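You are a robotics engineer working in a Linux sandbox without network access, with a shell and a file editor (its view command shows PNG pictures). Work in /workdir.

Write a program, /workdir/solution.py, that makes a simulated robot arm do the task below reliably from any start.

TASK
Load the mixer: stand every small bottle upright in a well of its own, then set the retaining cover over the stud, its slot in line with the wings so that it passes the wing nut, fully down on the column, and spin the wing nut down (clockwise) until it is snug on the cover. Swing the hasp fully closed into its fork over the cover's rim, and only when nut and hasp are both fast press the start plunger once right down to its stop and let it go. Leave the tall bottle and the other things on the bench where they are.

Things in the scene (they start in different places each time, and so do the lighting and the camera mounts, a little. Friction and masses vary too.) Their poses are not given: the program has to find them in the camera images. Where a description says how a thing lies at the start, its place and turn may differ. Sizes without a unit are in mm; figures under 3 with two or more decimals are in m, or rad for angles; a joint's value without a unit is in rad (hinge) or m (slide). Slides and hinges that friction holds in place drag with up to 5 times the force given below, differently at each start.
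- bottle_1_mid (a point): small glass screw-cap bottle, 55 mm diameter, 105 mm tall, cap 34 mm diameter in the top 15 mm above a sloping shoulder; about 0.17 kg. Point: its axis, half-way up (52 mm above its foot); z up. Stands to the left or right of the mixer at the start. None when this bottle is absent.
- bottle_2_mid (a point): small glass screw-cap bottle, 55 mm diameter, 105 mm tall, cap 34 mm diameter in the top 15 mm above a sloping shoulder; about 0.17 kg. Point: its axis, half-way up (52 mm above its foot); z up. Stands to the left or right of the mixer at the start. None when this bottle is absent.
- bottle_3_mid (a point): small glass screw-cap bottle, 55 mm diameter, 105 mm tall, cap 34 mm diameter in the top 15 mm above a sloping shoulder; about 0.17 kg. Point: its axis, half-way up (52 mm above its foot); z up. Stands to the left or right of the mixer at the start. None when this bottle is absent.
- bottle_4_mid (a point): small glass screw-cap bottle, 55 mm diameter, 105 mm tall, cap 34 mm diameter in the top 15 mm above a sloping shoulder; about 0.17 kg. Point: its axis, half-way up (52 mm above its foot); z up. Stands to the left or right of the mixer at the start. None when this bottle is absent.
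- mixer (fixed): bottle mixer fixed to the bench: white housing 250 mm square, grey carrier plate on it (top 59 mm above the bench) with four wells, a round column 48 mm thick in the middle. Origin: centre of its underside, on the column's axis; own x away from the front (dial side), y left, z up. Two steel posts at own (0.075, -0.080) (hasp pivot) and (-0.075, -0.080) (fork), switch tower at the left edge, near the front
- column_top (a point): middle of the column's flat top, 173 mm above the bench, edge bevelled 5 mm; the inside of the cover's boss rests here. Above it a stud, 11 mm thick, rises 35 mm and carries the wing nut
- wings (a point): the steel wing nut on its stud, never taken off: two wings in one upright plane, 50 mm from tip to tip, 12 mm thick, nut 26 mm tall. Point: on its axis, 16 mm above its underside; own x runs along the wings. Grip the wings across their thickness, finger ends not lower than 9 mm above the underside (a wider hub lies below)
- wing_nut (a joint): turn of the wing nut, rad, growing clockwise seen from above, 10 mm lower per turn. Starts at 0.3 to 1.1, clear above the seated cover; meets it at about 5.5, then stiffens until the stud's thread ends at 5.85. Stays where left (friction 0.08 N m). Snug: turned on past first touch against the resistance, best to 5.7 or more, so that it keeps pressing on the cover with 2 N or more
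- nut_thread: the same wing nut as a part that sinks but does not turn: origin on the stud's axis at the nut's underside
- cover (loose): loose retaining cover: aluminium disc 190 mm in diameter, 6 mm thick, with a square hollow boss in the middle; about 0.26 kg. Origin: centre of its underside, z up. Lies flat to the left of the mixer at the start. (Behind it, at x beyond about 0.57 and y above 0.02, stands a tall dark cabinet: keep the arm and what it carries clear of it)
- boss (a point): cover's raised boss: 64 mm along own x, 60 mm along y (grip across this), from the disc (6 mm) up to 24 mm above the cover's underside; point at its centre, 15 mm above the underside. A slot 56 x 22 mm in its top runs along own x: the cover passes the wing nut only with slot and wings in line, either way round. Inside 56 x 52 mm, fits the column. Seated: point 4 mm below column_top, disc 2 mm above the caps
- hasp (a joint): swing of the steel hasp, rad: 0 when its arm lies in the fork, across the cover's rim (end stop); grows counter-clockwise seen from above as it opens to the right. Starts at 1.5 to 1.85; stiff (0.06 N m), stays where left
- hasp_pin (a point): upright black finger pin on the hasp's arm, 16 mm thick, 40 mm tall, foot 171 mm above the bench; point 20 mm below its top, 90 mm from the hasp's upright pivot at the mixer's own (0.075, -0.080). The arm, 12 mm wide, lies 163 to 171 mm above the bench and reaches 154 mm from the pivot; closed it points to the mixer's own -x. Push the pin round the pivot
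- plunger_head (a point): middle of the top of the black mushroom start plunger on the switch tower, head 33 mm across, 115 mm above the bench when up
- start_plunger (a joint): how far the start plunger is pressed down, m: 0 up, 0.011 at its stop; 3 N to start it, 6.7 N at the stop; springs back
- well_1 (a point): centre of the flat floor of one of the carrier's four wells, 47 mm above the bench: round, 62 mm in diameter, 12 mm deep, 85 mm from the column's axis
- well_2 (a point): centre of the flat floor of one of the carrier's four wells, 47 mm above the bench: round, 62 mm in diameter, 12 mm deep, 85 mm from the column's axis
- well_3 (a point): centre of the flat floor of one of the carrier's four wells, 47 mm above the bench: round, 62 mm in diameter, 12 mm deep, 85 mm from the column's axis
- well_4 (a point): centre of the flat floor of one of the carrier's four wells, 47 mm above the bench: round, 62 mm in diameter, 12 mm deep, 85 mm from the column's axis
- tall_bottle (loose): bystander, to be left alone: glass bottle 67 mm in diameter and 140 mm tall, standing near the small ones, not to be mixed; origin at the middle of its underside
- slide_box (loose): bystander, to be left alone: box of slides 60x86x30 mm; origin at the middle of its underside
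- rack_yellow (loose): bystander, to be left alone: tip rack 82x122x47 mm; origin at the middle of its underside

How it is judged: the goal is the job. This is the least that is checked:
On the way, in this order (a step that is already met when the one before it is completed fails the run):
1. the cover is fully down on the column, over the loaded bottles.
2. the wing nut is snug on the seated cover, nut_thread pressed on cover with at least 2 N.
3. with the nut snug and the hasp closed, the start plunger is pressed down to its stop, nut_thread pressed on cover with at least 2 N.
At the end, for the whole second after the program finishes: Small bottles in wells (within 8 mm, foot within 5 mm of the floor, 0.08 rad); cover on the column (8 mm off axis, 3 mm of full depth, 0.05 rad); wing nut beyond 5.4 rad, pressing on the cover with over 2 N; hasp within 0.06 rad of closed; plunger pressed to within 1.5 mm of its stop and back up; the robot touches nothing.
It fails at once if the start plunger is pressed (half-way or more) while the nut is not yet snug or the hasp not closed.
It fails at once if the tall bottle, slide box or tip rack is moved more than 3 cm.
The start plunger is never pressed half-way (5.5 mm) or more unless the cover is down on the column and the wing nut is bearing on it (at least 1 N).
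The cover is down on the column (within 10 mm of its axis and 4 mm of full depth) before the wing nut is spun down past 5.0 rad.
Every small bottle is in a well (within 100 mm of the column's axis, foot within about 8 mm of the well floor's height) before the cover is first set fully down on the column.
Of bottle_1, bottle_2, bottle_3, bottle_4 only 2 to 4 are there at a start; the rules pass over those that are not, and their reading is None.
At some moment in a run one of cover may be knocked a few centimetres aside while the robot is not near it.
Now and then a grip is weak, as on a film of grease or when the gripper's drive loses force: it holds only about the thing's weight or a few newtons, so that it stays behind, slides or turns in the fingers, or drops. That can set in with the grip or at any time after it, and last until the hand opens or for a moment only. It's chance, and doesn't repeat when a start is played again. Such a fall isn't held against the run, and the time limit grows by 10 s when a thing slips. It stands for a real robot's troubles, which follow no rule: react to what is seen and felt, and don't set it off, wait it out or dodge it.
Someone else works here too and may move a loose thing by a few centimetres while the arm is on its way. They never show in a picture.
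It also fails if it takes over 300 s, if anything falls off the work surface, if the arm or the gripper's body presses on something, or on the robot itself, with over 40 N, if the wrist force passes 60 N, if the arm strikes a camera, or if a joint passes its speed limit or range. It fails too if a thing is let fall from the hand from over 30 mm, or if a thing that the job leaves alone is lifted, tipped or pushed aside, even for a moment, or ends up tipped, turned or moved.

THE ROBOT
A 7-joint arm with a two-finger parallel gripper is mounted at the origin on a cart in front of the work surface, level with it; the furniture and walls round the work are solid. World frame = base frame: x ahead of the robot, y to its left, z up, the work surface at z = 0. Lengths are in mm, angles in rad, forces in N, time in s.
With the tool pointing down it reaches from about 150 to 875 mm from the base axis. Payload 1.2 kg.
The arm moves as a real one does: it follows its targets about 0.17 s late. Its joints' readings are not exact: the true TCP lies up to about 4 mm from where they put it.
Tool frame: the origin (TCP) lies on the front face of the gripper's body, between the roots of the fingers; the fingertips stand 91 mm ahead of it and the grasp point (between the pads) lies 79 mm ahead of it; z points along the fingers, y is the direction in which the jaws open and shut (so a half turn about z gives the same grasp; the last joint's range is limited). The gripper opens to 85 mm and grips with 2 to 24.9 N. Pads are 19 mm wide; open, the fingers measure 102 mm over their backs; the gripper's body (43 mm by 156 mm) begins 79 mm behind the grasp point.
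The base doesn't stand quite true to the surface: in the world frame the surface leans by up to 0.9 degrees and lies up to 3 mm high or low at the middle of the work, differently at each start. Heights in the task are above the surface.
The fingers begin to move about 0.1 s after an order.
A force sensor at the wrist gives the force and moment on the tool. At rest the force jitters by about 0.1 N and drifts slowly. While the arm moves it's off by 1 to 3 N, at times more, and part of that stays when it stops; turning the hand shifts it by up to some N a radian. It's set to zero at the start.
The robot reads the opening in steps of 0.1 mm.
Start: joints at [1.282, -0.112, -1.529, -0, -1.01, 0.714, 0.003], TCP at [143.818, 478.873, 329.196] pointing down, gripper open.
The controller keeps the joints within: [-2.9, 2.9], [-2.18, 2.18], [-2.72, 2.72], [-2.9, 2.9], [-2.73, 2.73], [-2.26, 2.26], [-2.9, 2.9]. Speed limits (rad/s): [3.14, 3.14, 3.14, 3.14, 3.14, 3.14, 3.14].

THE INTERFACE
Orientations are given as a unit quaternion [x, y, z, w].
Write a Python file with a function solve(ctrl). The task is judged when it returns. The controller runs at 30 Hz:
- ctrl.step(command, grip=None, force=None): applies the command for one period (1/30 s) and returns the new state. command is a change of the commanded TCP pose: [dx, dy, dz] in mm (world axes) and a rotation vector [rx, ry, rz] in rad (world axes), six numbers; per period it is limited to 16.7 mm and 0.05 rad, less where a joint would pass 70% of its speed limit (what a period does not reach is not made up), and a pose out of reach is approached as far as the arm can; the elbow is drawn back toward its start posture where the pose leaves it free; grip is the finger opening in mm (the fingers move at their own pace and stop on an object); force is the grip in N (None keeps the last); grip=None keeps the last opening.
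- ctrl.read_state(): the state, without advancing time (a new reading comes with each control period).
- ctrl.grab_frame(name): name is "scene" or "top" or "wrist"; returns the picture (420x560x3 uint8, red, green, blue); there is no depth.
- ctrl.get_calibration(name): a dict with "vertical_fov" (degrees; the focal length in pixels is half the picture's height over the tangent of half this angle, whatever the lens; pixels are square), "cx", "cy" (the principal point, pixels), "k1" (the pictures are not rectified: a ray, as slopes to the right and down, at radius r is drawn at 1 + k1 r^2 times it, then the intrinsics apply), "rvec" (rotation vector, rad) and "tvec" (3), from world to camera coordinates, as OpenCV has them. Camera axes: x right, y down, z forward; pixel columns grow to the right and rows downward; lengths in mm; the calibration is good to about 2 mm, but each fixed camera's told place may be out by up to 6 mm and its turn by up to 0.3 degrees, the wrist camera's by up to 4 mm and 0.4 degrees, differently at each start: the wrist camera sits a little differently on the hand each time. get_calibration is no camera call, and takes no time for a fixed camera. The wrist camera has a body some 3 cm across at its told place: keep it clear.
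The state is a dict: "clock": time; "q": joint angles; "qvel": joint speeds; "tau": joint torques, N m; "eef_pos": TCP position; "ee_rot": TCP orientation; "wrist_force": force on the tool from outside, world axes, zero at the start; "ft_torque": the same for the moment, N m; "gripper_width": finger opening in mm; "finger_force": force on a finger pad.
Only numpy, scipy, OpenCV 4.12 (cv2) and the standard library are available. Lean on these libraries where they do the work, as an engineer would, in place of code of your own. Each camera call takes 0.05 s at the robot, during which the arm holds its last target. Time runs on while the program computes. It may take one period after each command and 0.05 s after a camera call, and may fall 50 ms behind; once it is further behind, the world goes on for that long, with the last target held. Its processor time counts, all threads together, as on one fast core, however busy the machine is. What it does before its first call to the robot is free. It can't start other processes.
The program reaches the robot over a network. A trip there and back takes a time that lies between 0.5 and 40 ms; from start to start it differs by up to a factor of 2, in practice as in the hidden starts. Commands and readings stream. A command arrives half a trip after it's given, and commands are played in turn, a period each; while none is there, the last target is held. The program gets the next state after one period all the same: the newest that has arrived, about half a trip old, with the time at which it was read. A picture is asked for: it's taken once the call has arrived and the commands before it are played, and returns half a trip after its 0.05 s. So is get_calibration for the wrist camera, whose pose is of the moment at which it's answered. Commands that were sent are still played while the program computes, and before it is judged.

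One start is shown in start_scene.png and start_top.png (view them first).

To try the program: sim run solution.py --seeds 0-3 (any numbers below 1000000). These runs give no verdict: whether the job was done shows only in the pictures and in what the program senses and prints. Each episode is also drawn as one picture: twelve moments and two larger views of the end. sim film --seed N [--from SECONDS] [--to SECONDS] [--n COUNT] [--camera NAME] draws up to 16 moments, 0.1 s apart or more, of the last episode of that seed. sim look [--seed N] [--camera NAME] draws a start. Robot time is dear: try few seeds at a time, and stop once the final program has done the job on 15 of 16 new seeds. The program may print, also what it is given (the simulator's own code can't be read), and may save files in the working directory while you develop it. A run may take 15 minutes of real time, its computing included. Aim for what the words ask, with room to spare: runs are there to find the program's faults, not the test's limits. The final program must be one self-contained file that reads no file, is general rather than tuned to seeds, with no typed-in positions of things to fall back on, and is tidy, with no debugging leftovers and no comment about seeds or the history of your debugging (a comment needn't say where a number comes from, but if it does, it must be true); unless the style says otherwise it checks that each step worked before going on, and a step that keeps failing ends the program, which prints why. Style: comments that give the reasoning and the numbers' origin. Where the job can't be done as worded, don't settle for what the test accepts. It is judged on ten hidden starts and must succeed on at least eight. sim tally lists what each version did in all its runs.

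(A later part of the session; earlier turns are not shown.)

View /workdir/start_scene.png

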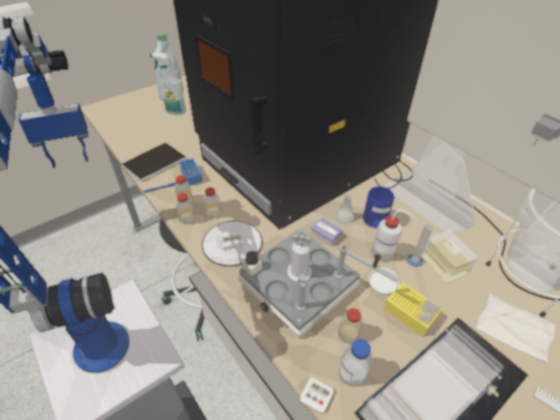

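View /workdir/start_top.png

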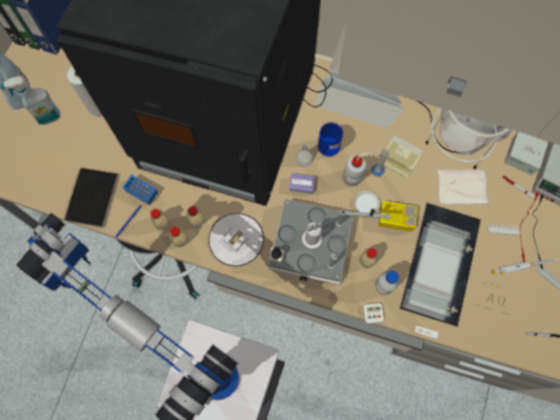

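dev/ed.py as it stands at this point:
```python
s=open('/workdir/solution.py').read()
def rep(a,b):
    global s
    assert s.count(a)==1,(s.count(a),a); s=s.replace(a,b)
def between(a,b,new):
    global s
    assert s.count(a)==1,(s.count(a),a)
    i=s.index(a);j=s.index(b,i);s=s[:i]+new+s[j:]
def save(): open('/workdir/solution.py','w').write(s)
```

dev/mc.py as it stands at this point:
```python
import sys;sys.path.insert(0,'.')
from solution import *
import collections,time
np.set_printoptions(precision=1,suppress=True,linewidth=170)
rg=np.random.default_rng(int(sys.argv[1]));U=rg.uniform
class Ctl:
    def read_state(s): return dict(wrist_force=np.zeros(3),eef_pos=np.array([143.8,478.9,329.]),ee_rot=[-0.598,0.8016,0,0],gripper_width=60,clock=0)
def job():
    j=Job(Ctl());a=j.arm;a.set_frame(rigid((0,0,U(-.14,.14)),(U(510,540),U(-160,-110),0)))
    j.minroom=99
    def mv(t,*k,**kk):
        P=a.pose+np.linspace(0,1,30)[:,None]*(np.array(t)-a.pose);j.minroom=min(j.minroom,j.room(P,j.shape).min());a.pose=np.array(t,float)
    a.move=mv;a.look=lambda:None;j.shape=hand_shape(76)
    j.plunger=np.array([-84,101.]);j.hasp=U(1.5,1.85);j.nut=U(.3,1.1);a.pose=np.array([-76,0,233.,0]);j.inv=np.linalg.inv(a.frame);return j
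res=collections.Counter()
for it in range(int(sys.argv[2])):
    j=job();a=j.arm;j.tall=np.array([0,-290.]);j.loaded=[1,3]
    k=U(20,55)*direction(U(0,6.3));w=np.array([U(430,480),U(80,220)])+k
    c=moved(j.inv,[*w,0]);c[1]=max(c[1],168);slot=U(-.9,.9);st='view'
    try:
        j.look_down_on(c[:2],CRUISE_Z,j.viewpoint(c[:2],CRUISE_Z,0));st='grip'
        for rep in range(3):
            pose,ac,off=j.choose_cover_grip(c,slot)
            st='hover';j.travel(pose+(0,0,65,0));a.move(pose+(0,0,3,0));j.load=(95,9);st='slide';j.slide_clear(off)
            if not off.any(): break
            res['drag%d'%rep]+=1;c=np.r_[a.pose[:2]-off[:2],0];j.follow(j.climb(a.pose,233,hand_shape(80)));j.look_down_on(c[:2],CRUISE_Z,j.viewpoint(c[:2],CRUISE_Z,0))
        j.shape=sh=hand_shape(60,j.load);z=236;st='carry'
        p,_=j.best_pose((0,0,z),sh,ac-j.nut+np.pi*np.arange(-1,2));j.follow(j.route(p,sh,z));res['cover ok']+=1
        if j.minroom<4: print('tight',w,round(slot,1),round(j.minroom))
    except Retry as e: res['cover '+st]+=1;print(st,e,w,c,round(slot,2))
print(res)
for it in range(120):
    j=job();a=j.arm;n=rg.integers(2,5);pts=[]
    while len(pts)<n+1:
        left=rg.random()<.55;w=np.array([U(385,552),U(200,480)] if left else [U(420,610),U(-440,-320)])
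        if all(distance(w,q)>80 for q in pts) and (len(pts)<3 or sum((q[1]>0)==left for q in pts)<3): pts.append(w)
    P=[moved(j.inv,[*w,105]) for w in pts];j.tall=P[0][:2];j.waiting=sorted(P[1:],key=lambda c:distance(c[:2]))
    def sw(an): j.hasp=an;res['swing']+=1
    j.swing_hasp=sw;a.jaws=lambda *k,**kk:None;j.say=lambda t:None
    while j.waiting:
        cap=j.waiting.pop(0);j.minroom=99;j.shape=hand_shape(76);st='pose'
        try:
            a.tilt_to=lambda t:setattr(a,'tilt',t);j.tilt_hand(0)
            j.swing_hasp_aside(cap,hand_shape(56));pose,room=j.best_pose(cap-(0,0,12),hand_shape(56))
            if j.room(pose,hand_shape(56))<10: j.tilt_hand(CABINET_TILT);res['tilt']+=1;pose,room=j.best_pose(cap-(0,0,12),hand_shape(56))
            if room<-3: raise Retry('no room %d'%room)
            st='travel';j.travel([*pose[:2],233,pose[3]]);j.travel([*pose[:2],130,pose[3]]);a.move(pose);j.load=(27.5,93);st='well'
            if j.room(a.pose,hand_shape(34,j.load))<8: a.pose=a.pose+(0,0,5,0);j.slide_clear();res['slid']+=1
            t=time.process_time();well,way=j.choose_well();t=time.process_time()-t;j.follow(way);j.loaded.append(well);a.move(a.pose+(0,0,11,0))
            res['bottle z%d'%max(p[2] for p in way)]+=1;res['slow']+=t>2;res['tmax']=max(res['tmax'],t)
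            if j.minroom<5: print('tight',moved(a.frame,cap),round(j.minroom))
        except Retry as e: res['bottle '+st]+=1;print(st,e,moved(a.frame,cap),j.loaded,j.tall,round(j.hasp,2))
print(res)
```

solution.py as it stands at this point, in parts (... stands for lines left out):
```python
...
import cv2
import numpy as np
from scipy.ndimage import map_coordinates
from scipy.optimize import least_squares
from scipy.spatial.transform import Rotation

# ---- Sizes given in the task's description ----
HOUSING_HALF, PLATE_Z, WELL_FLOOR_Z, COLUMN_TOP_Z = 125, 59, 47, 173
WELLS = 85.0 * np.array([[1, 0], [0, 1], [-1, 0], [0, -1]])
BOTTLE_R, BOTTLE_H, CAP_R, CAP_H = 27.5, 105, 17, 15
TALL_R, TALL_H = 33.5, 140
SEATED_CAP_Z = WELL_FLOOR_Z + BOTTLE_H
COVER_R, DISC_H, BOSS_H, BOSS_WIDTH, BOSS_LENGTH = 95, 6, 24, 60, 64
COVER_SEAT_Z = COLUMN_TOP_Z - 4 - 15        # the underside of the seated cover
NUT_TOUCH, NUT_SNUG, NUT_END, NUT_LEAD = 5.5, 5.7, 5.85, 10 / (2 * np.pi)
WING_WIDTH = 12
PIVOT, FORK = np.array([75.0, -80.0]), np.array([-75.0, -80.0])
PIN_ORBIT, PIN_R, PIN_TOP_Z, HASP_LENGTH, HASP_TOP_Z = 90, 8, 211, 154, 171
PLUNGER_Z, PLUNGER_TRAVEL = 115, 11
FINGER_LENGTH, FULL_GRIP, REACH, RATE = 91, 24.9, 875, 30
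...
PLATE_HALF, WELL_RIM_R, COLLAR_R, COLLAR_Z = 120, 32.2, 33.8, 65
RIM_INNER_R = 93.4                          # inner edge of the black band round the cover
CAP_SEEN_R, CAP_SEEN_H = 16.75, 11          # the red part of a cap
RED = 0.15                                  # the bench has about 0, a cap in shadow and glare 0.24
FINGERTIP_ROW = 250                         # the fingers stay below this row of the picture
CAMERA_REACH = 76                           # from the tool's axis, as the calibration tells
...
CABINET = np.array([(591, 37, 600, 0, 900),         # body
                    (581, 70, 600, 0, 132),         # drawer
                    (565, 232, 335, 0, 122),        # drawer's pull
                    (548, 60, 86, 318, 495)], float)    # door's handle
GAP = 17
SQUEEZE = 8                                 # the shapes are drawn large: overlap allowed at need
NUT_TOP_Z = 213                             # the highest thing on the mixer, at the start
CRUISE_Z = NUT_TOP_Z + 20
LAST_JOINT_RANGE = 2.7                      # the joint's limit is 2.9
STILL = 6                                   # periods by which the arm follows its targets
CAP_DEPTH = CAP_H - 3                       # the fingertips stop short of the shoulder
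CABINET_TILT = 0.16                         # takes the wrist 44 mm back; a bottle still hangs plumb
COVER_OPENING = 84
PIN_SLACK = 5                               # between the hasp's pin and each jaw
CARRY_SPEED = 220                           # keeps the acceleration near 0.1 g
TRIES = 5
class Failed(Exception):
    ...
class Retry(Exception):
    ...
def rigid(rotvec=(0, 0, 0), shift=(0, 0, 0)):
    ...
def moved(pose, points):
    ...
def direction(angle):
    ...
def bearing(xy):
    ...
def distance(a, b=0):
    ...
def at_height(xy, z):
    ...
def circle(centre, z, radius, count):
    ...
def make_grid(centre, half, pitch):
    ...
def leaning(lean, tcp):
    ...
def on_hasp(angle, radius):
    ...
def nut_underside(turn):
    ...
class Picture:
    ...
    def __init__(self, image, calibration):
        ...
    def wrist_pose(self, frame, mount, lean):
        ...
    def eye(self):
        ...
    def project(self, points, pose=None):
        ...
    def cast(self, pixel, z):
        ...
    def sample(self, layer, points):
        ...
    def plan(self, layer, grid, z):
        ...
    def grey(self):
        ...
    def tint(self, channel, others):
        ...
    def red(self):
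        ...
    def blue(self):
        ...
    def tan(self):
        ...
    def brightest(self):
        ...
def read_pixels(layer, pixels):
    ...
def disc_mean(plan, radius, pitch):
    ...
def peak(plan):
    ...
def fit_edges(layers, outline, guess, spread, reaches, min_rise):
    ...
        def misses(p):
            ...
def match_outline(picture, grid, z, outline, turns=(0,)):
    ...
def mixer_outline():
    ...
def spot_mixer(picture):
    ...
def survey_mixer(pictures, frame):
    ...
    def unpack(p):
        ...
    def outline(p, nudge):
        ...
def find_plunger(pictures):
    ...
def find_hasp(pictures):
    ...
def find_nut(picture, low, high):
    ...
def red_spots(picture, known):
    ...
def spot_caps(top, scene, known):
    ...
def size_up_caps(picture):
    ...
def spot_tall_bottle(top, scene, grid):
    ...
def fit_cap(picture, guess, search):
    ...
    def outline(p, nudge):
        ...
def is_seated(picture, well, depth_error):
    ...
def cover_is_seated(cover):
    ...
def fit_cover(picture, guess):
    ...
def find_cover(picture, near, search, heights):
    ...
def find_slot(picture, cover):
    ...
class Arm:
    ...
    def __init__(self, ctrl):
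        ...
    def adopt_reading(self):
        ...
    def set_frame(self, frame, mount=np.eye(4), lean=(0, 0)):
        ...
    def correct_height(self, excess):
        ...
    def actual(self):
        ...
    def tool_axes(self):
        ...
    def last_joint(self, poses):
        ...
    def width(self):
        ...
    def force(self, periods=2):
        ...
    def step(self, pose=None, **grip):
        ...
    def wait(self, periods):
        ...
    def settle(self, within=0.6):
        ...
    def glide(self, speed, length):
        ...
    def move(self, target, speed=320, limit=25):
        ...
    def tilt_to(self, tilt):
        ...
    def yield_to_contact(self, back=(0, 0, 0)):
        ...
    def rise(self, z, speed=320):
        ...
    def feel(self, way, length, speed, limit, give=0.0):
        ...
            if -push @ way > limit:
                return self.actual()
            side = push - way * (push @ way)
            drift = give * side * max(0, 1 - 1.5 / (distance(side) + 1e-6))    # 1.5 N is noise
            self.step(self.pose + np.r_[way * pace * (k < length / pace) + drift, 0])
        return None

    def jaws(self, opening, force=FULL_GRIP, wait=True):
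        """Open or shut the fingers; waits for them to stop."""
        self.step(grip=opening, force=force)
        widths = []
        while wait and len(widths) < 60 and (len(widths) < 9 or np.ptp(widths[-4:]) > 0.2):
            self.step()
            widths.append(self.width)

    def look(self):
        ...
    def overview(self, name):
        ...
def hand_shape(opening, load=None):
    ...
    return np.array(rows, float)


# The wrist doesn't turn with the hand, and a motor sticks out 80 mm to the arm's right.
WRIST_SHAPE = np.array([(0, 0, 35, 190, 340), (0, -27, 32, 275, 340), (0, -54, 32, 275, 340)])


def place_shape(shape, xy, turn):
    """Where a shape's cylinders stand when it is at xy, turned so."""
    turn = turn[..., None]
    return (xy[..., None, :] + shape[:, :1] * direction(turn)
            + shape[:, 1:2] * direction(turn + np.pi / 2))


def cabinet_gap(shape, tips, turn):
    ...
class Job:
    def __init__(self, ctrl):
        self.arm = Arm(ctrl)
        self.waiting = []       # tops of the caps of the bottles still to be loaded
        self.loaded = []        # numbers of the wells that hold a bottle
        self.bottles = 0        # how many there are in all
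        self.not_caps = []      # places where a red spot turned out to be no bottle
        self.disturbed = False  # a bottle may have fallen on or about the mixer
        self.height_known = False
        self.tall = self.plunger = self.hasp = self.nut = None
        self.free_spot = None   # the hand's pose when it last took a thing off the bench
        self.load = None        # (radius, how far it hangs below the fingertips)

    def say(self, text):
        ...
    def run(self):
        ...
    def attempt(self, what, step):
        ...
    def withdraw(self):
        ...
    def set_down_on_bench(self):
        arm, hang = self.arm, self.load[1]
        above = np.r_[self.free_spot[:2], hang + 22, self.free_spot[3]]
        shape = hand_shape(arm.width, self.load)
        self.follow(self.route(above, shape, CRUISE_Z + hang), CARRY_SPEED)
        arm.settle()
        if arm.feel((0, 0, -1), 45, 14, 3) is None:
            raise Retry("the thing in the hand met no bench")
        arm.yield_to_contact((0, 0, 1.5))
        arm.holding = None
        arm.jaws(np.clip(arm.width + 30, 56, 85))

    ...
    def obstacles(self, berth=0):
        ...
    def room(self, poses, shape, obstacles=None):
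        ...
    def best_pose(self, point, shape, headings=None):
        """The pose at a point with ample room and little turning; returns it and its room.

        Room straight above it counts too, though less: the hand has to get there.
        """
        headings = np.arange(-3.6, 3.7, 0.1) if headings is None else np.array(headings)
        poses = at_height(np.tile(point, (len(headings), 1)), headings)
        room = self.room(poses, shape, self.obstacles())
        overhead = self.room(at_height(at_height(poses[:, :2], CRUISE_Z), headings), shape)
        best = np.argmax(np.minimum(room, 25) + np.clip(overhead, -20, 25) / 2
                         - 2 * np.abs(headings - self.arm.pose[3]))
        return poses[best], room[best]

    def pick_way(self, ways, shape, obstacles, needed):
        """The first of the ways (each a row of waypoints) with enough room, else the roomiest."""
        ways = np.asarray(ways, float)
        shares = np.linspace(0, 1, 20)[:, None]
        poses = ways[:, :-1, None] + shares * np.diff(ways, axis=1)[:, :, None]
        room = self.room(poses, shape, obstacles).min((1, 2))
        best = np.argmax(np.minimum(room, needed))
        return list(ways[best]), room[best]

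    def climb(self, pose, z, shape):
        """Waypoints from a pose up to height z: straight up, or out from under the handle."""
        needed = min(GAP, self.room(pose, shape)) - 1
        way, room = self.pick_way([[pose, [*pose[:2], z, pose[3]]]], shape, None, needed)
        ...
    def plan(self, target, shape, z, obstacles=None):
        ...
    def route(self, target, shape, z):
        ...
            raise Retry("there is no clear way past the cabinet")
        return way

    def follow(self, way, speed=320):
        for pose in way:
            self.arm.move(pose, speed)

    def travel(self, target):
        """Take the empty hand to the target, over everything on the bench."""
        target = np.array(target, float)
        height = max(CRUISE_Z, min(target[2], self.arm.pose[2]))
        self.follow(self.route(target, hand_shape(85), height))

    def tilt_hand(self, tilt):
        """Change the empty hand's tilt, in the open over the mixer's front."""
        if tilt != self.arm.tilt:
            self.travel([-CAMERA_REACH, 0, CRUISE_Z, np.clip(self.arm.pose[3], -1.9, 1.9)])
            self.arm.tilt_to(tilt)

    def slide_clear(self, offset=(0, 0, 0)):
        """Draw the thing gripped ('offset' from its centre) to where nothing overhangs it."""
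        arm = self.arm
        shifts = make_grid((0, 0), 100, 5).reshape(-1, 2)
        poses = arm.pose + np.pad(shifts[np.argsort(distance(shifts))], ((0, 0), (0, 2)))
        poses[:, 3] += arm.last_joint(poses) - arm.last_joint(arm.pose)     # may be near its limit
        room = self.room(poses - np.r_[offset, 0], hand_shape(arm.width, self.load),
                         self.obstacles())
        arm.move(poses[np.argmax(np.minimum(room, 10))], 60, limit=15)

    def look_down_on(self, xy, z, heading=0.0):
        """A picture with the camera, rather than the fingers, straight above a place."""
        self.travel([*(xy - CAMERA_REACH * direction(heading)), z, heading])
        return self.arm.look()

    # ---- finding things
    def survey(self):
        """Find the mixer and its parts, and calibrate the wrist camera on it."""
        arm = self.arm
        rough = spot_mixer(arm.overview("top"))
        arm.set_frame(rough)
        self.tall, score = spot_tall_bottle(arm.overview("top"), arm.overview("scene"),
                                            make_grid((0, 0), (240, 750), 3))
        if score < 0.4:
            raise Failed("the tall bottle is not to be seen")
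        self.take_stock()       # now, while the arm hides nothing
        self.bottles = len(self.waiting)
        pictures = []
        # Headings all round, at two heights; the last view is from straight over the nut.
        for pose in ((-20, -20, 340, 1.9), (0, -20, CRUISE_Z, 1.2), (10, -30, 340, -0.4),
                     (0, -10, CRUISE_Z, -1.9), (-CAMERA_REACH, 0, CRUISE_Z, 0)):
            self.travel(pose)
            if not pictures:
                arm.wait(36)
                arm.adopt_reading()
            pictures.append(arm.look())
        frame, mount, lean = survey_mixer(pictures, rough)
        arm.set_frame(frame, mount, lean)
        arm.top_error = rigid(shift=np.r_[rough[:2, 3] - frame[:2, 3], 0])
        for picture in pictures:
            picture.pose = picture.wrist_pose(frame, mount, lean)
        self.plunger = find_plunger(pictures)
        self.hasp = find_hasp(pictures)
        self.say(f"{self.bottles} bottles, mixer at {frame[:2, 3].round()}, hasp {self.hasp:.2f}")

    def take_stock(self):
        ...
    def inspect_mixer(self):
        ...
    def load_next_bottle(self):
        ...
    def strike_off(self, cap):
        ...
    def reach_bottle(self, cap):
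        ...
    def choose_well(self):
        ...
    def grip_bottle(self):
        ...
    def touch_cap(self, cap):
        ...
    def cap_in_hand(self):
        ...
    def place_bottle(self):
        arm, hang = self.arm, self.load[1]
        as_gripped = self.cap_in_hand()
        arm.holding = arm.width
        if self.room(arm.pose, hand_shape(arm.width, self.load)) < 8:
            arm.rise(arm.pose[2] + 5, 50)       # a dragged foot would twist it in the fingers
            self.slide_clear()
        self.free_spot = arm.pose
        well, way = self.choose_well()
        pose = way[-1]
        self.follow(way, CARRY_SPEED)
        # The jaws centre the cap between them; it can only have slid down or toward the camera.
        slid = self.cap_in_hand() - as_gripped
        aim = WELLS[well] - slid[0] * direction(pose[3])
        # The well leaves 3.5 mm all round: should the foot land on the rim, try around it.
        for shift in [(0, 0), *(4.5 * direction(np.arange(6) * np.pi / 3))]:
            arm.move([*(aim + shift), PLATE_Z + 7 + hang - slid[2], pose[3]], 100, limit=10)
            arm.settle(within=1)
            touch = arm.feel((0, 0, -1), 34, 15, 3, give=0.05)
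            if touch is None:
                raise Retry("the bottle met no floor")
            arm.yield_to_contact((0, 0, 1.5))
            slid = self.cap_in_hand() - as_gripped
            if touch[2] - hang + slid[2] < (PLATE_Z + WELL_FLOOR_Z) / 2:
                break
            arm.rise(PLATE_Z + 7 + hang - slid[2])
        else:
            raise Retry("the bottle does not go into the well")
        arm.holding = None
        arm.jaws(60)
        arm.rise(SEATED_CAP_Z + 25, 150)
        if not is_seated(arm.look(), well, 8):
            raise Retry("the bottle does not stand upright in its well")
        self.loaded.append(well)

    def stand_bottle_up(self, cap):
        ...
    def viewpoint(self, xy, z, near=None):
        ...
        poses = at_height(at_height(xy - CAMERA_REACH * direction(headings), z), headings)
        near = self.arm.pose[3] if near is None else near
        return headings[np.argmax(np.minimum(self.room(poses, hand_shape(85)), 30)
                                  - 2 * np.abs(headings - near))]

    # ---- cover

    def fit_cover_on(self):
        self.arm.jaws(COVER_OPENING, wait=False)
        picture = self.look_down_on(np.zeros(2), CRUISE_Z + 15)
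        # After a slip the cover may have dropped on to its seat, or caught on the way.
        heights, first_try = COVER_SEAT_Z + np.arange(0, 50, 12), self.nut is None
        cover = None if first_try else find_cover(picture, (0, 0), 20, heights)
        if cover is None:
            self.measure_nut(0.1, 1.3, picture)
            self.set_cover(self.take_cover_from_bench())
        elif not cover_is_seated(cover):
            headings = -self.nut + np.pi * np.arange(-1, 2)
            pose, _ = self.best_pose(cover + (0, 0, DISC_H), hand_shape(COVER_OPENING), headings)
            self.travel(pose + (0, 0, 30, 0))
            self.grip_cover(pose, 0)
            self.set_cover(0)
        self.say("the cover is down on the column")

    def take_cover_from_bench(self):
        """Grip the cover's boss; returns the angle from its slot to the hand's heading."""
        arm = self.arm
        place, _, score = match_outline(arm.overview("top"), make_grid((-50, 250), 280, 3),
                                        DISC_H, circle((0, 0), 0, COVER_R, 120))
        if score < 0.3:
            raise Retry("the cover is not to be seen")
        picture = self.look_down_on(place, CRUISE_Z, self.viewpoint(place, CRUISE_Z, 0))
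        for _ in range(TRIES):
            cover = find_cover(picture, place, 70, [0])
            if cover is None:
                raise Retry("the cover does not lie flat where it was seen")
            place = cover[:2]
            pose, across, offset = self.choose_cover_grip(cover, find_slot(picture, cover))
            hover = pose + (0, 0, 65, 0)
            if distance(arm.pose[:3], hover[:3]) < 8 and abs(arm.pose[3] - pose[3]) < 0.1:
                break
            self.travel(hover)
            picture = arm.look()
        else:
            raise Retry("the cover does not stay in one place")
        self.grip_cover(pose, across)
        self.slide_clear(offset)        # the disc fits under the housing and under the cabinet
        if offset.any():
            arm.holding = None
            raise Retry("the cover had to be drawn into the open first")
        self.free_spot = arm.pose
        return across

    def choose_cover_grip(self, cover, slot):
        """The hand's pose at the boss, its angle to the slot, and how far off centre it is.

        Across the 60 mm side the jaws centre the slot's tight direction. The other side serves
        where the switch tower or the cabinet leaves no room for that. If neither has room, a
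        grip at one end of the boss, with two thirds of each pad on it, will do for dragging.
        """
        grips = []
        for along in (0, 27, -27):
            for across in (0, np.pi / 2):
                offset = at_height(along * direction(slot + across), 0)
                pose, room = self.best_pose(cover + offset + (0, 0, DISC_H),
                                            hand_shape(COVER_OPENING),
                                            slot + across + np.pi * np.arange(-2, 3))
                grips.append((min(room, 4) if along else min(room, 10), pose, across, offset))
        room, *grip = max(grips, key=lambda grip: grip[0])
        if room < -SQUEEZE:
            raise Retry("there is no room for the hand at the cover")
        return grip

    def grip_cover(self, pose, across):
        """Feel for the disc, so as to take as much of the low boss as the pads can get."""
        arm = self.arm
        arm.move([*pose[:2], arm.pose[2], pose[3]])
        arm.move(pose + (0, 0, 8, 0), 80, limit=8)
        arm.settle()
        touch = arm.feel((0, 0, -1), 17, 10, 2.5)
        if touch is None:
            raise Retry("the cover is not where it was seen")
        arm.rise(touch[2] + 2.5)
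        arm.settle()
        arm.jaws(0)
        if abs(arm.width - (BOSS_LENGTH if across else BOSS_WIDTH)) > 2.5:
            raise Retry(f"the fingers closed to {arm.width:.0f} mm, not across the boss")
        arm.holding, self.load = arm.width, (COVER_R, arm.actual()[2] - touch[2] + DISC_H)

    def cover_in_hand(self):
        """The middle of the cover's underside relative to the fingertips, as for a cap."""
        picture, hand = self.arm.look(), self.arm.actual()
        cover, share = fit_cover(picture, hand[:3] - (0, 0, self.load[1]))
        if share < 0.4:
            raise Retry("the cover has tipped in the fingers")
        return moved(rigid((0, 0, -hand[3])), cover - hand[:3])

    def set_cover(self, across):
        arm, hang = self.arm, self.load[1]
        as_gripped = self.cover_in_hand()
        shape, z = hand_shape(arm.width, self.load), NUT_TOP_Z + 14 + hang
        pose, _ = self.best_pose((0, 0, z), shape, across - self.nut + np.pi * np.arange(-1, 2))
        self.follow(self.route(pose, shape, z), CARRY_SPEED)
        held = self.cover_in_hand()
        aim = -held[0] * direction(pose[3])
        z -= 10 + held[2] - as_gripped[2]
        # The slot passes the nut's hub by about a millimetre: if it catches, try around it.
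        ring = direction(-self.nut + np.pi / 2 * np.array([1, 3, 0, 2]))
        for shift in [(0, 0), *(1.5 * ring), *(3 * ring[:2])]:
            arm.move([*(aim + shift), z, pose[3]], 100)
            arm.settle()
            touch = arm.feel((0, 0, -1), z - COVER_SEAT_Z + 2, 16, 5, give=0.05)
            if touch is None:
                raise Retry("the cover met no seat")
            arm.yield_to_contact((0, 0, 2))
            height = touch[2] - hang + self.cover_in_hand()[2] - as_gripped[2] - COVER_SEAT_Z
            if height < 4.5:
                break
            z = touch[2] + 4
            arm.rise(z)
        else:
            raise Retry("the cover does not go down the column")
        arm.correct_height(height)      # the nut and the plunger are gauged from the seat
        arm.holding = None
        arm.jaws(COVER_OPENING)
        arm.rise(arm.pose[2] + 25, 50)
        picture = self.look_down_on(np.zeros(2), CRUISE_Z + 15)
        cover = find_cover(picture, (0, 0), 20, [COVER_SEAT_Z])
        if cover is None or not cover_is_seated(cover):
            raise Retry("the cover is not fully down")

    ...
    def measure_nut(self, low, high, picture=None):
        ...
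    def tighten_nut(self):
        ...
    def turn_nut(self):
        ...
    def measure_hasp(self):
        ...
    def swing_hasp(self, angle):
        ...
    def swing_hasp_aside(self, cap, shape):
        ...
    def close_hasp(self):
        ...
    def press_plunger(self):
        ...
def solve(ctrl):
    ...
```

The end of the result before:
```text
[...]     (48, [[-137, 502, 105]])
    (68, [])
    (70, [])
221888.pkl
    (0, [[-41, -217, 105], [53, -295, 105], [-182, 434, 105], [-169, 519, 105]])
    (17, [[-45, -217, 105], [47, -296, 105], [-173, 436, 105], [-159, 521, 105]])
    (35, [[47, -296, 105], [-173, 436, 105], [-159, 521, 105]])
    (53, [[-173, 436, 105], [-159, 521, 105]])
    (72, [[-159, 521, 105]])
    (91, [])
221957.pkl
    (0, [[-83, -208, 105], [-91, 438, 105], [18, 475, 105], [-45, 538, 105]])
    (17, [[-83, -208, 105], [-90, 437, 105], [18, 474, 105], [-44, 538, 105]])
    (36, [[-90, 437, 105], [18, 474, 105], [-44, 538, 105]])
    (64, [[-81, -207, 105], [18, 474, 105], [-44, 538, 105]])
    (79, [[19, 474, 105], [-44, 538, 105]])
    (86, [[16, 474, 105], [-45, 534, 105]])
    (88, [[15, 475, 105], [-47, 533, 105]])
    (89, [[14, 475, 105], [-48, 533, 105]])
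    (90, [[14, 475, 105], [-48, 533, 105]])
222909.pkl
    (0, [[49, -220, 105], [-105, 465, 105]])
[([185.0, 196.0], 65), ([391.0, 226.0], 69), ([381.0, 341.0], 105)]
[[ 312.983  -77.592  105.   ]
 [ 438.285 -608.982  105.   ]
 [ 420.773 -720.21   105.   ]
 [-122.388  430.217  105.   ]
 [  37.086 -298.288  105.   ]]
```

```bash
cd /workdir && md5sum solution.py && sim run solution.py --seeds 111-114
```

```text
c3b46e8ba786b07cde8b7f2aa3930239  solution.py
seed 111: ran (149.98 s, 1.88 s of it while the program computed)
  peaks (forces smoothed over 0.04 s; joint_speed as a share of its limit): {'wrist_N': 15.4, 'joint_speed': 0.48}; upsets: ['cover knocked at 26.1 s']
  printed:
      16.7 s  2 bottles, mixer at [ 516. -152.], hasp 1.55
      34.9 s  bottle 1 stands in its well
      56.3 s  bottle 2 stands in its well
      75.3 s  fitting the cover: the cover had to be drawn into the open first
     110.7 s  the cover is down on the column
     128.2 s  the nut is at 5.85
     141.7 s  the hasp is at -0.02 by feel and -0.00 by sight
     148.7 s  the mixer is started
seed 112: ran (122.06 s, 2.88 s of it while the program computed)
  peaks (forces smoothed over 0.04 s; joint_speed as a share of its limit): {'wrist_N': 6.18, 'joint_speed': 0.52}; upsets: ['cover knocked at 35.3 s']
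  printed:
      16.5 s  4 bottles, mixer at [ 514. -131.], hasp 1.67
      35.3 s  bottle 1 stands in its well
      44.9 s  the hasp is swung to 0.90, clear of a bottle
      61.6 s  bottle 2 stands in its well
      80.5 s  bottle 3 stands in its well
      99.4 s  bottle 4 stands in its well
     106.1 s  fitting the cover: there is no room for the hand at the cover
     111.6 s  fitting the cover: there is no room for the hand at the cover
     114.0 s  fitting the cover: the cabinet is in the way
     117.8 s  fitting the cover: there is no room for the hand at the cover
     120.2 s  fitting the cover: the cabinet is in the way
     120.8 s  stopping: fitting the cover failed 5 times; last: the cabinet is in the way
seed 113: ran (182.15 s, 3.82 s of it while the program computed)
  peaks (forces smoothed over 0.04 s; joint_speed as a share of its limit): {'wrist_N': 15.55, 'joint_speed': 0.46}
  printed:
      16.8 s  3 bottles, mixer at [ 514. -153.], hasp 1.85
      37.2 s  bottle 1 stands in its well
      55.9 s  bottle 2 stands in its well
      64.9 s  loading a bottle: it slipped out of the fingers
      80.1 s  loading a bottle: it slipped out of the fingers
     107.7 s  bottle 3 stands in its well
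     138.8 s  the cover is down on the column
     159.3 s  the nut is at 5.87
     173.8 s  the hasp is at -0.03 by feel and 0.00 by sight
     180.8 s  the mixer is started
seed 114: ran (91.44 s, 2.44 s of it while the program computed)
  peaks (forces smoothed over 0.04 s; joint_speed as a share of its limit): {'wrist_N': 5.19, 'joint_speed': 0.49}; upsets: ['cover knocked at 55.1 s']
  printed:
      16.9 s  2 bottles, mixer at [ 527. -152.], hasp 1.73
      34.7 s  bottle 1 stands in its well
      55.4 s  bottle 2 stands in its well
      62.3 s  fitting the cover: there is no room for the hand at the cover
      69.1 s  fitting the cover: there is no room for the hand at the cover
      76.0 s  fitting the cover: there is no room for the hand at the cover
      82.8 s  fitting the cover: there is no room for the hand at the cover
      89.7 s  fitting the cover: there is no room for the hand at the cover
      90.1 s  stopping: fitting the cover failed 5 times; last: there is no room for the hand at the cover
seed 111 drawn, picture: /workdir/pics/film_39_111.png
seed 112 drawn, picture: /workdir/pics/film_39_112.png
seed 113 drawn, picture: /workdir/pics/film_39_113.png
seed 114 drawn, picture: /workdir/pics/film_39_114.png
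4 run
```

View /workdir/pics/film_39_112.png

View /workdir/pics/film_39_114.png

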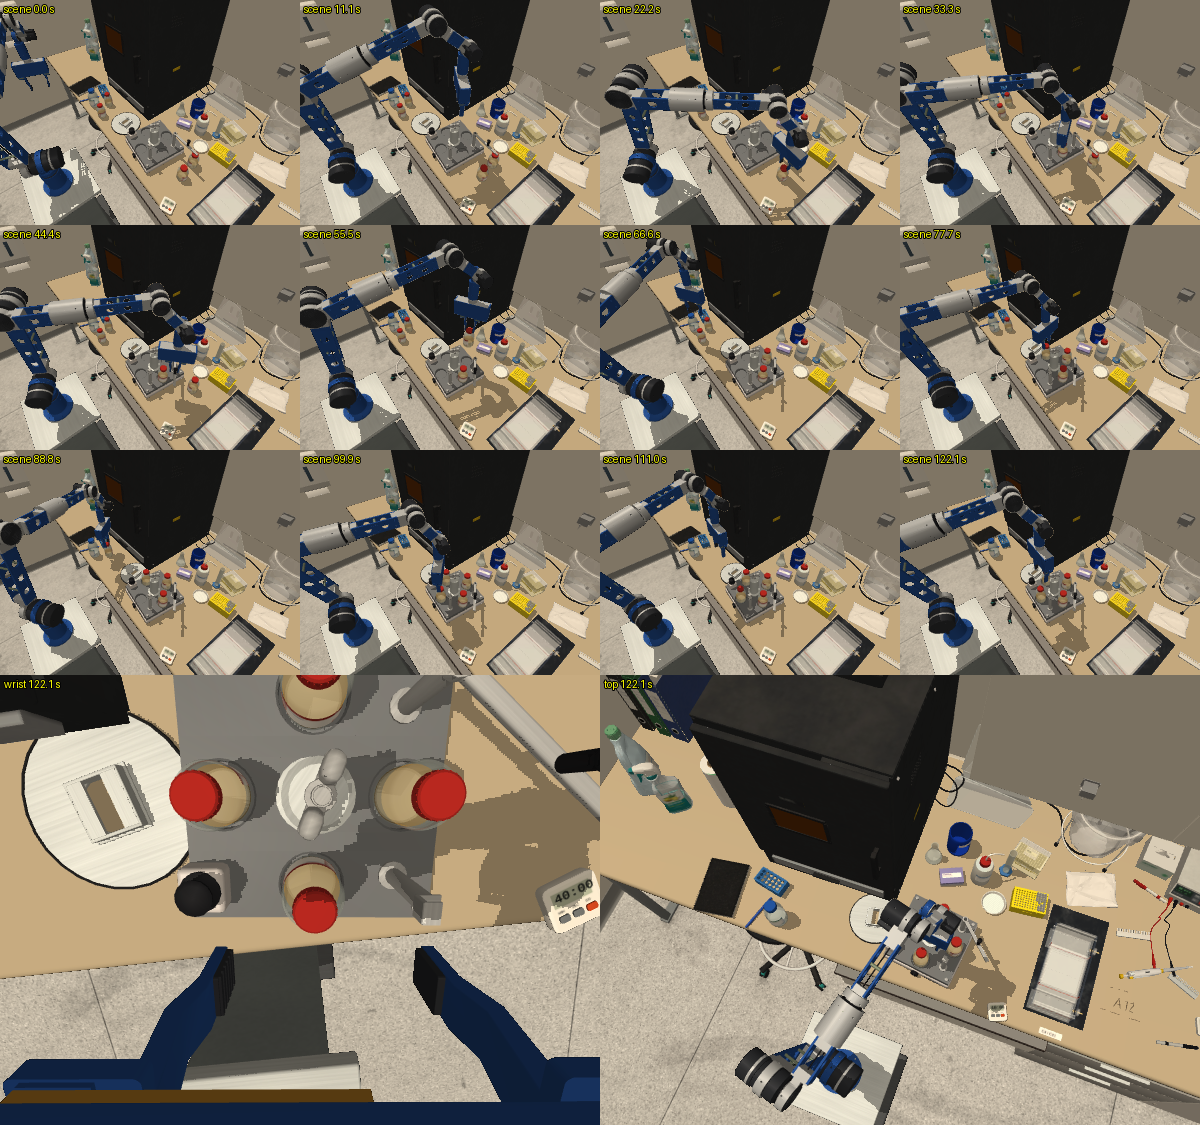

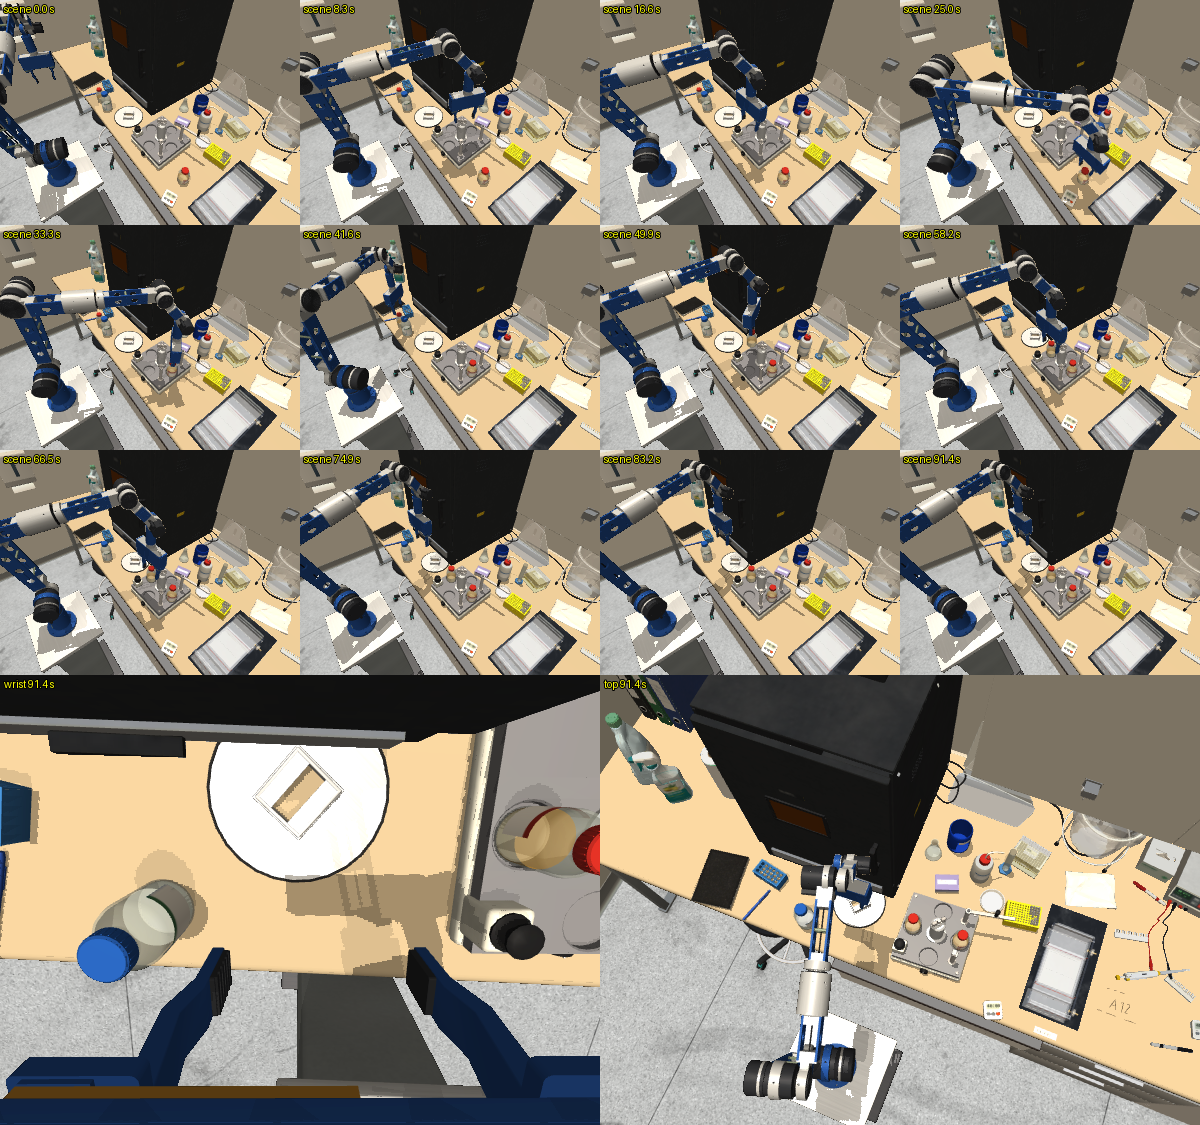

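```bash
cd /workdir && cat > dev/fric.py <<'EOF'
import sys;sys.path[:0]=['/workdir','/workdir/dev']
import numpy as np
from solution import *
def solve(ctrl):
    np.set_printoptions(precision=2,suppress=True,linewidth=160)
    a=Arm(ctrl);a.set_frame(spot_mixer(a.overview('top')))
    place,_,_=match_outline(a.overview('top'),make_grid((-50,250),280,3),DISC_H,circle((0,0),0,COVER_R,120))
    print('cover',moved(a.frame,at_height(place,0)))
    a.jaws(0,wait=False);p=place+(-66,0);h=0
    a.move([*(p-(20,0)),240,h]);a.move([*p,240,h]);a.wait(20);a.adopt_reading();a.move([*p,60,h])
    c0=find_cover(a.look(),place,40,[0]);a.move([*p,20,h],100);a.settle();rest=a.force(8)
    t=a.feel((0,0,-1),30,10,4);a.wait(8);print('touch',t,a.force(5)-rest)
    def drag(d,N):
        F=[]
        for k in range(45):
            f=a.force()-rest;F.append(f)
            a.step(a.pose+[d*min(k/10,1),0,np.clip(0.03*(f[2]-N),-.3,.3),0])
        a.wait(6);F=np.array(F);print('  F',F[20::5].tolist() if 0 else F[20::6].round(1).tolist(),'mu %.2f'%(abs(F[25:,0].mean())/F[25:,2].mean()))
    x0=a.actual();drag(-0.7,10);x1=a.actual();a.rise(60);c1=find_cover(a.look(),place,50,[0])
    print('hand moved',(x1-x0)[:2],'cover moved',(c1-c0)[:2])
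    # fingertips on the mixer's plate, as a stand-in for a disc held still
    a.rise(240);a.move([-85,0,240,0]);a.move([-70,0,62,0],150);a.settle();rest=a.force(8);print('touch',a.feel((0,0,-1),30,10,4));a.wait(8);drag(-0.6,10);a.rise(100)
EOF
sim run dev/fric.py --seeds 112-114
```

```text
seed 112: ran (21.29 s, 0.19 s of it while the program computed)
  peaks (forces smoothed over 0.04 s; joint_speed as a share of its limit): {'wrist_N': 12.73, 'joint_speed': 0.32}
  printed:
    cover [483.19 127.97   0.  ]
    touch [-131.02  244.36    2.93    0.  ] [-1.77 -0.9  10.19]
      F [[0.6, -0.2, 8.3], [1.6, 0.3, 6.8], [1.9, 0.5, 8.4], [2.3, -0.1, 8.7], [2.0, -0.3, 8.7]] mu 0.23
    hand moved [-18.56   1.  ] cover moved [-20.99   1.11]
    touch [-70.01   0.3   45.94  -0.  ]
      F [[0.1, 0.3, 8.9], [1.6, -0.3, 7.0], [4.4, -0.2, 5.9], [4.8, -0.1, 7.2], [4.6, 0.2, 9.3]] mu 0.70
seed 113: stopped at 16.24 s: the program stopped with an error, or used up its computing time (16.24 s, 0.24 s of it while the program computed)
  peaks (forces smoothed over 0.04 s; joint_speed as a share of its limit): {'wrist_N': 33.49, 'joint_speed': 0.53}
  printed:
    Traceback (most recent call last):
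      File "/workdir/dev/fric.py", line 22, in solve
        a.rise(240);a.move([-85,0,240,0]);a.move([-70,0,62,0],150);a.settle();rest=a.force(8);print('touch',a.feel((0,0,-1),30,10,4));a.wait(8);drag(-0.6,10);a.rise(100)
                                          ~~~~~~^^^^^^^^^^^^^^^^^^
      File "/workdir/solution.py", line 596, in move
        raise Retry("the hand met something on its way")
    solution.Retry: the hand met something on its way
    cover [491.79 126.19   0.  ]
    touch [-88.71 273.31  11.28  -0.  ] [-1.39 -0.53  9.15]
      F [[1.0, 0.1, 8.5], [2.5, 0.5, 6.6], [2.7, 0.2, 8.0], [2.9, 0.2, 8.6], [2.4, 0.3, 9.0]] mu 0.34
    hand moved [-17.06  -1.31] cover moved [-19.73  -1.42]
seed 114: stopped at 15.07 s: the arm or the gripper's body pressed on something with over 40 N (gripper body/arm wrist3 on mixer_c50) (15.07 s, 0.19 s of it while the program computed)
  peaks (forces smoothed over 0.04 s; joint_speed as a share of its limit): {'wrist_N': 35.7, 'joint_speed': 0.41}
  printed:
    cover [474.08 127.93   0.  ]
    touch [-91.87 283.04   3.85   0.  ] [-1.39  0.18  9.39]
      F [[1.1, 0.2, 8.5], [2.1, 0.9, 7.1], [2.5, 0.8, 8.3], [1.7, 0.7, 8.4], [2.2, 0.5, 8.9]] mu 0.24
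    hand moved [-18.56   0.91] cover moved [-21.43   0.76]
seed 112 drawn, picture: /workdir/pics/film_42_112.png
seed 113 drawn, picture: /workdir/pics/film_42_113.png
seed 114 drawn, picture: /workdir/pics/film_42_114.png
3 run
```

```bash
cd /workdir/dev && python3 - <<'EOF'
import ed
ed.between("    def fit_cover_on(self):","    def cover_in_hand",'''    def fit_cover_on(self):
        self.arm.jaws(COVER_OPENING, wait=False)
        picture = self.look_down_on(np.zeros(2), CRUISE_Z + 15)
        # After a slip the cover may have dropped on to its seat, or caught on the way.
        heights, first_try = COVER_SEAT_Z + np.arange(0, 50, 12), self.nut is None
        cover = None if first_try else find_cover(picture, (0, 0), 20, heights)
        if cover is None:
            self.measure_nut(0.1, 1.3, picture)
            self.grip_cover(self.reach_cover())
            self.free_spot = self.arm.pose
            self.set_cover()
        elif not cover_is_seated(cover):
            headings = -self.nut + np.pi * np.arange(-1, 2)
            pose, _ = self.best_pose(cover + (0, 0, DISC_H), hand_shape(COVER_OPENING), headings)
            self.travel(pose + (0, 0, 30, 0))
            self.grip_cover(pose)
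            self.set_cover()
        self.say("the cover is down on the column")

    def track_cover(self):
        """Note where the overhead camera sees the cover; if it is hidden, the last place stands."""
        place, _, score = match_outline(self.arm.overview("top"), make_grid((-50, 250), 280, 3),
                                        DISC_H, circle((0, 0), 0, COVER_R, 120))
        if score > 0.3:
            self.cover = place
        if self.cover is None:
            raise Failed("the cover is not to be seen")

    def look_at_cover(self):
        """Side on, the picture is wide enough for the hand to stay back from the door's handle."""
        too_far = moved(self.arm.frame, at_height(self.cover, 0))[0] - (CABINET[-1, 0] - 110)
        self.arm.jaws(COVER_OPENING, wait=False)
        return self.look_down_on(self.cover + (-max(too_far, 0), 40), CRUISE_Z, np.pi / 2)

    def reach_cover(self):
        """Get the cover into the open and the hand above it; returns the pose for the grip."""
        arm = self.arm
        self.track_cover()
        picture = self.look_at_cover()
        for _ in range(TRIES + 2):
            cover = find_cover(picture, self.cover, 100, [0])
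            if cover is None:
                raise Retry("the cover does not lie flat where it was seen")
            self.cover = cover[:2]
            if self.room([*self.cover, 0, 0], COVER_SHAPE, self.obstacles()) < 8:
                self.draw_cover_out()
                picture = self.look_at_cover()
                continue
            # Across the 60 mm side, the jaws centre the slot's tight direction.
            pose, room = self.best_pose(cover + (0, 0, DISC_H), hand_shape(COVER_OPENING),
                                        find_slot(picture, cover) + np.pi * np.arange(-2, 3))
            if room < 0:
                raise Retry("there is no room for the hand at the cover")
            hover = pose + (0, 0, 65, 0)
            if distance(arm.pose[:3], hover[:3]) < 8 and abs(arm.pose[3] - pose[3]) < 0.1:
                return pose
            self.travel(hover)
            picture = arm.look()
        raise Retry("the cover does not stay in one place")

    def draw_cover_out(self):
        """A knock can send the disc under the housing or the cabinet: drag it by its free side.

        The fingertips' friction on it is about twice its own on the bench.
        """
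        arm, shape, lying = self.arm, hand_shape(0), np.r_[self.cover, 0, 0]
        pull = self.nearest_clear(lying, COVER_SHAPE, 22) - lying
        # Between boss and rim; on the leading side if there is room, where it won't swing round.
        sides, headings = make_grid((0, 0), (1.5, 3.25), 0.25).reshape(-1, 2).T
        spots = at_height(self.cover + 70 * direction(bearing(pull) + sides), DISC_H)
        poses = at_height(spots, headings)
        room = self.room(poses + np.linspace(0, 1, 5)[:, None, None] * np.r_[pull[:2], 0, 0],
                         shape, self.obstacles()).min(0)
        best = np.argmax(self.merit(poses, shape, room) - 8 * np.abs(sides))
        if room[best] < 0:
            raise Retry("there is no room for the hand to draw the cover out")
        arm.jaws(0, wait=False)
        self.travel(poses[best] + (0, 0, 60, 0), opening=0)
        arm.move(poses[best] + (0, 0, 9, 0), 80, limit=8)
        arm.settle()
        arm.drag(pull[:2], 10)
        arm.rise(BOSS_H + 20)
        self.cover = self.cover + pull[:2]
        self.say(f"the cover is drawn {distance(pull[:2]):.0f} mm into the open")

    def grip_cover(self, pose):
        """Feel for the disc, so as to take as much of the low boss as the pads can get."""
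        arm = self.arm
        arm.move([*pose[:2], arm.pose[2], pose[3]])
        arm.move(pose + (0, 0, 8, 0), 80, limit=8)
        arm.settle()
        touch = arm.feel((0, 0, -1), 17, 10, 2.5)
        if touch is None:
            raise Retry("the cover is not where it was seen")
        arm.rise(touch[2] + 2.5)
        arm.settle()
        arm.jaws(0)
        if abs(arm.width - BOSS_WIDTH) > 2.5:
            raise Retry(f"the fingers closed to {arm.width:.0f} mm, not across the boss")
        arm.holding, self.load = arm.width, (COVER_R, arm.actual()[2] - touch[2] + DISC_H)

''')
ed.rep("def set_cover(self, across):","def set_cover(self):")
ed.rep("shape, across - self.nut + np.pi","shape, -self.nut + np.pi")
ed.rep("COVER_R, DISC_H, BOSS_H, BOSS_WIDTH, BOSS_LENGTH = 95, 6, 24, 60, 64","COVER_R, DISC_H, BOSS_H, BOSS_WIDTH = 95, 6, 24, 60")
ed.rep("""

def place_shape""","""COVER_SHAPE = np.array([(0, 0, COVER_R, 0, BOSS_H)], float)


def place_shape""")
ed.between("    def slide_clear(self, offset","    def look_down_on","")
ed.between("        room = self.room(poses, shape, self.obstacles())\n        overhead","    def pick_way",'''        room = self.room(poses, shape, self.obstacles())
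        best = np.argmax(self.merit(poses, shape, room))
        return poses[best], room[best]

    def merit(self, poses, shape, room):
        """Ample room and little turning. Room straight above counts too: the hand must get there."""
        overhead = self.room(at_height(at_height(poses[:, :2], CRUISE_Z), poses[:, 3]), shape)
        return (np.minimum(room, 25) + np.clip(overhead, -20, 25) / 2
                - 2 * np.abs(poses[:, 3] - self.arm.pose[3]))

    def nearest_clear(self, pose, shape, gap):
        """The nearest pose at the same height at which a shape has this gap all round."""
        shifts = make_grid((0, 0), 130, 5).reshape(-1, 2)
        poses = pose + np.pad(shifts[np.argsort(distance(shifts))], ((0, 0), (0, 2)))
        # The last joint stays as it is, for it may be near its limit.
        poses[:, 3] += self.arm.last_joint(poses) - self.arm.last_joint(pose)
        return poses[np.argmax(np.minimum(self.room(poses, shape, self.obstacles()), gap))]

''')
ed.rep('''        """The pose at a point with ample room and little turning; returns it and its room.

        Room straight above it counts too, though less: the hand has to get there.
        """
''','''        """The best of the hand's poses at a point, and its room."""
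''')
ed.rep('''"""Ample room and little turning. Room straight above counts too: the hand must get there."""''','''"""Ample room and little turning. Room straight above counts too, for getting there."""''')
ed.rep("""        if self.room(arm.pose, hand_shape(arm.width, self.load)) < 8:
            arm.rise(arm.pose[2] + 5, 50)       # a dragged foot would twist it in the fingers
            self.slide_clear()
""","""        shape = hand_shape(arm.width, self.load)
        if self.room(arm.pose, shape) < 8:      # the drawer's pull may overhang it
            arm.rise(arm.pose[2] + 5, 50)       # a dragged foot would twist it in the fingers
            arm.move(self.nearest_clear(arm.pose, shape, 10), 60, limit=15)
""")
ed.rep("def travel(self, target):","def travel(self, target, opening=85):")
ed.rep("self.route(target, hand_shape(85), height)","self.route(target, hand_shape(opening), height)")
ed.rep("""    def jaws(self""",'''    def drag(self, shift, press):
        """Feel down for a thing, then bear on it with 'press' while moving level by 'shift'."""
        rest = self.force(5)
        if self.feel((0, 0, -1), 20, 10, press - 6) is None:
            raise Retry("there is nothing under the fingertips")
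        self.wait(STILL)
        start = self.pose
        for share in self.glide(35, distance(shift)):
            push = self.force() - rest
            if distance(push[:2]) > 2 * press:
                self.yield_to_contact()
                raise Retry("the thing dragged is stuck")
            # A tenth of the error in each period, slow enough for the arm's lag.
            z = self.pose[2] + np.clip(0.03 * (push[2] - press), -0.3, 0.3)
            self.step([*(start[:2] + share * shift), z, start[3]])
        self.wait(STILL)

    def jaws(self''')
ed.rep("self.tall = self.plunger = self.hasp = self.nut = None","self.tall = self.cover = self.plunger = self.hasp = self.nut = None")
ed.rep("        self.bottles = len(self.waiting)\n","        self.bottles = len(self.waiting)\n        self.track_cover()\n")
ed.save()
s=open('mc.py').read()
i=s.index("    k=U(20,55)");j=s.index("        j.shape=sh=")
s=s[:i]+"""    k=U(30,85)*direction(U(0,6.3));w=np.array([U(430,495),U(100,220)])+k;w[0]=min(w[0],570)
    c=moved(j.inv,[*w,0]);c[1]=max(c[1],160);slot=U(-1.6,1.6);st='view';j.cover=c[:2];j.say=lambda t:None;a.jaws=a.settle=lambda *k,**kk:None
    while True:
        tw=np.array([U(385,525),U(280,480)])
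        if distance(tw,w)>135 and distance(tw,w-k)>140: break
    j.tall=moved(j.inv,[*tw,0])[:2];j.loaded=[0,1,2,3]
    a.drag=lambda s,p:a.move(np.r_[a.pose[:2]+s,6,a.pose[3]])
    try:
        j.shape=hand_shape(84);j.look_at_cover()
        for rep in range(3):
            if j.room([*j.cover,0,0],COVER_SHAPE,j.obstacles())>=8: break
            st='drag';j.shape=hand_shape(0);j.draw_cover_out();res['drag%d'%rep]+=1;j.cover=j.cover+rg.normal(0,3,2);j.shape=hand_shape(84);st='view2';j.look_at_cover()
        st='grip';pose,room=j.best_pose(np.r_[j.cover,6],hand_shape(84),slot+np.pi*np.arange(-2,3));ac=0
        if room<0: raise Retry('no room %.0f'%room)
        st='hover';j.travel(pose+(0,0,65,0));a.move(pose+(0,0,3,0));j.load=(95,9)
"""+s[j:]
s=s.replace("j.slide_clear()","a.move(j.nearest_clear(a.pose,hand_shape(34,j.load),10))").replace("print(st,e,w,c,round(slot,2))","print(st,e,w,moved(a.frame,np.r_[j.cover,0]),round(slot,2),a.pose,tw)").replace("range(120)","range(int(sys.argv[3]))")
open('mc.py','w').write(s)
EOF
cd /workdir; awk 'length>100{print FNR": "length}' solution.py; python3 dev/mc.py 2 400 5 & python3 dev/mc.py 3 400 0; wait
```

```text
Counter({'cover ok': 400, 'drag0': 204})
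Counter({'cover ok': 400, 'drag0': 204})
Counter({'cover ok': 400, 'drag0': 213})
Counter({'cover ok': 400, 'drag0': 213, 'bottle z166': 5, 'bottle z292': 5, 'bottle z222': 3, 'tmax': 2.3697290049999964, 'swing': 2, 'bottle z320': 2, 'bottle z259': 2, 'slow': 1})
```

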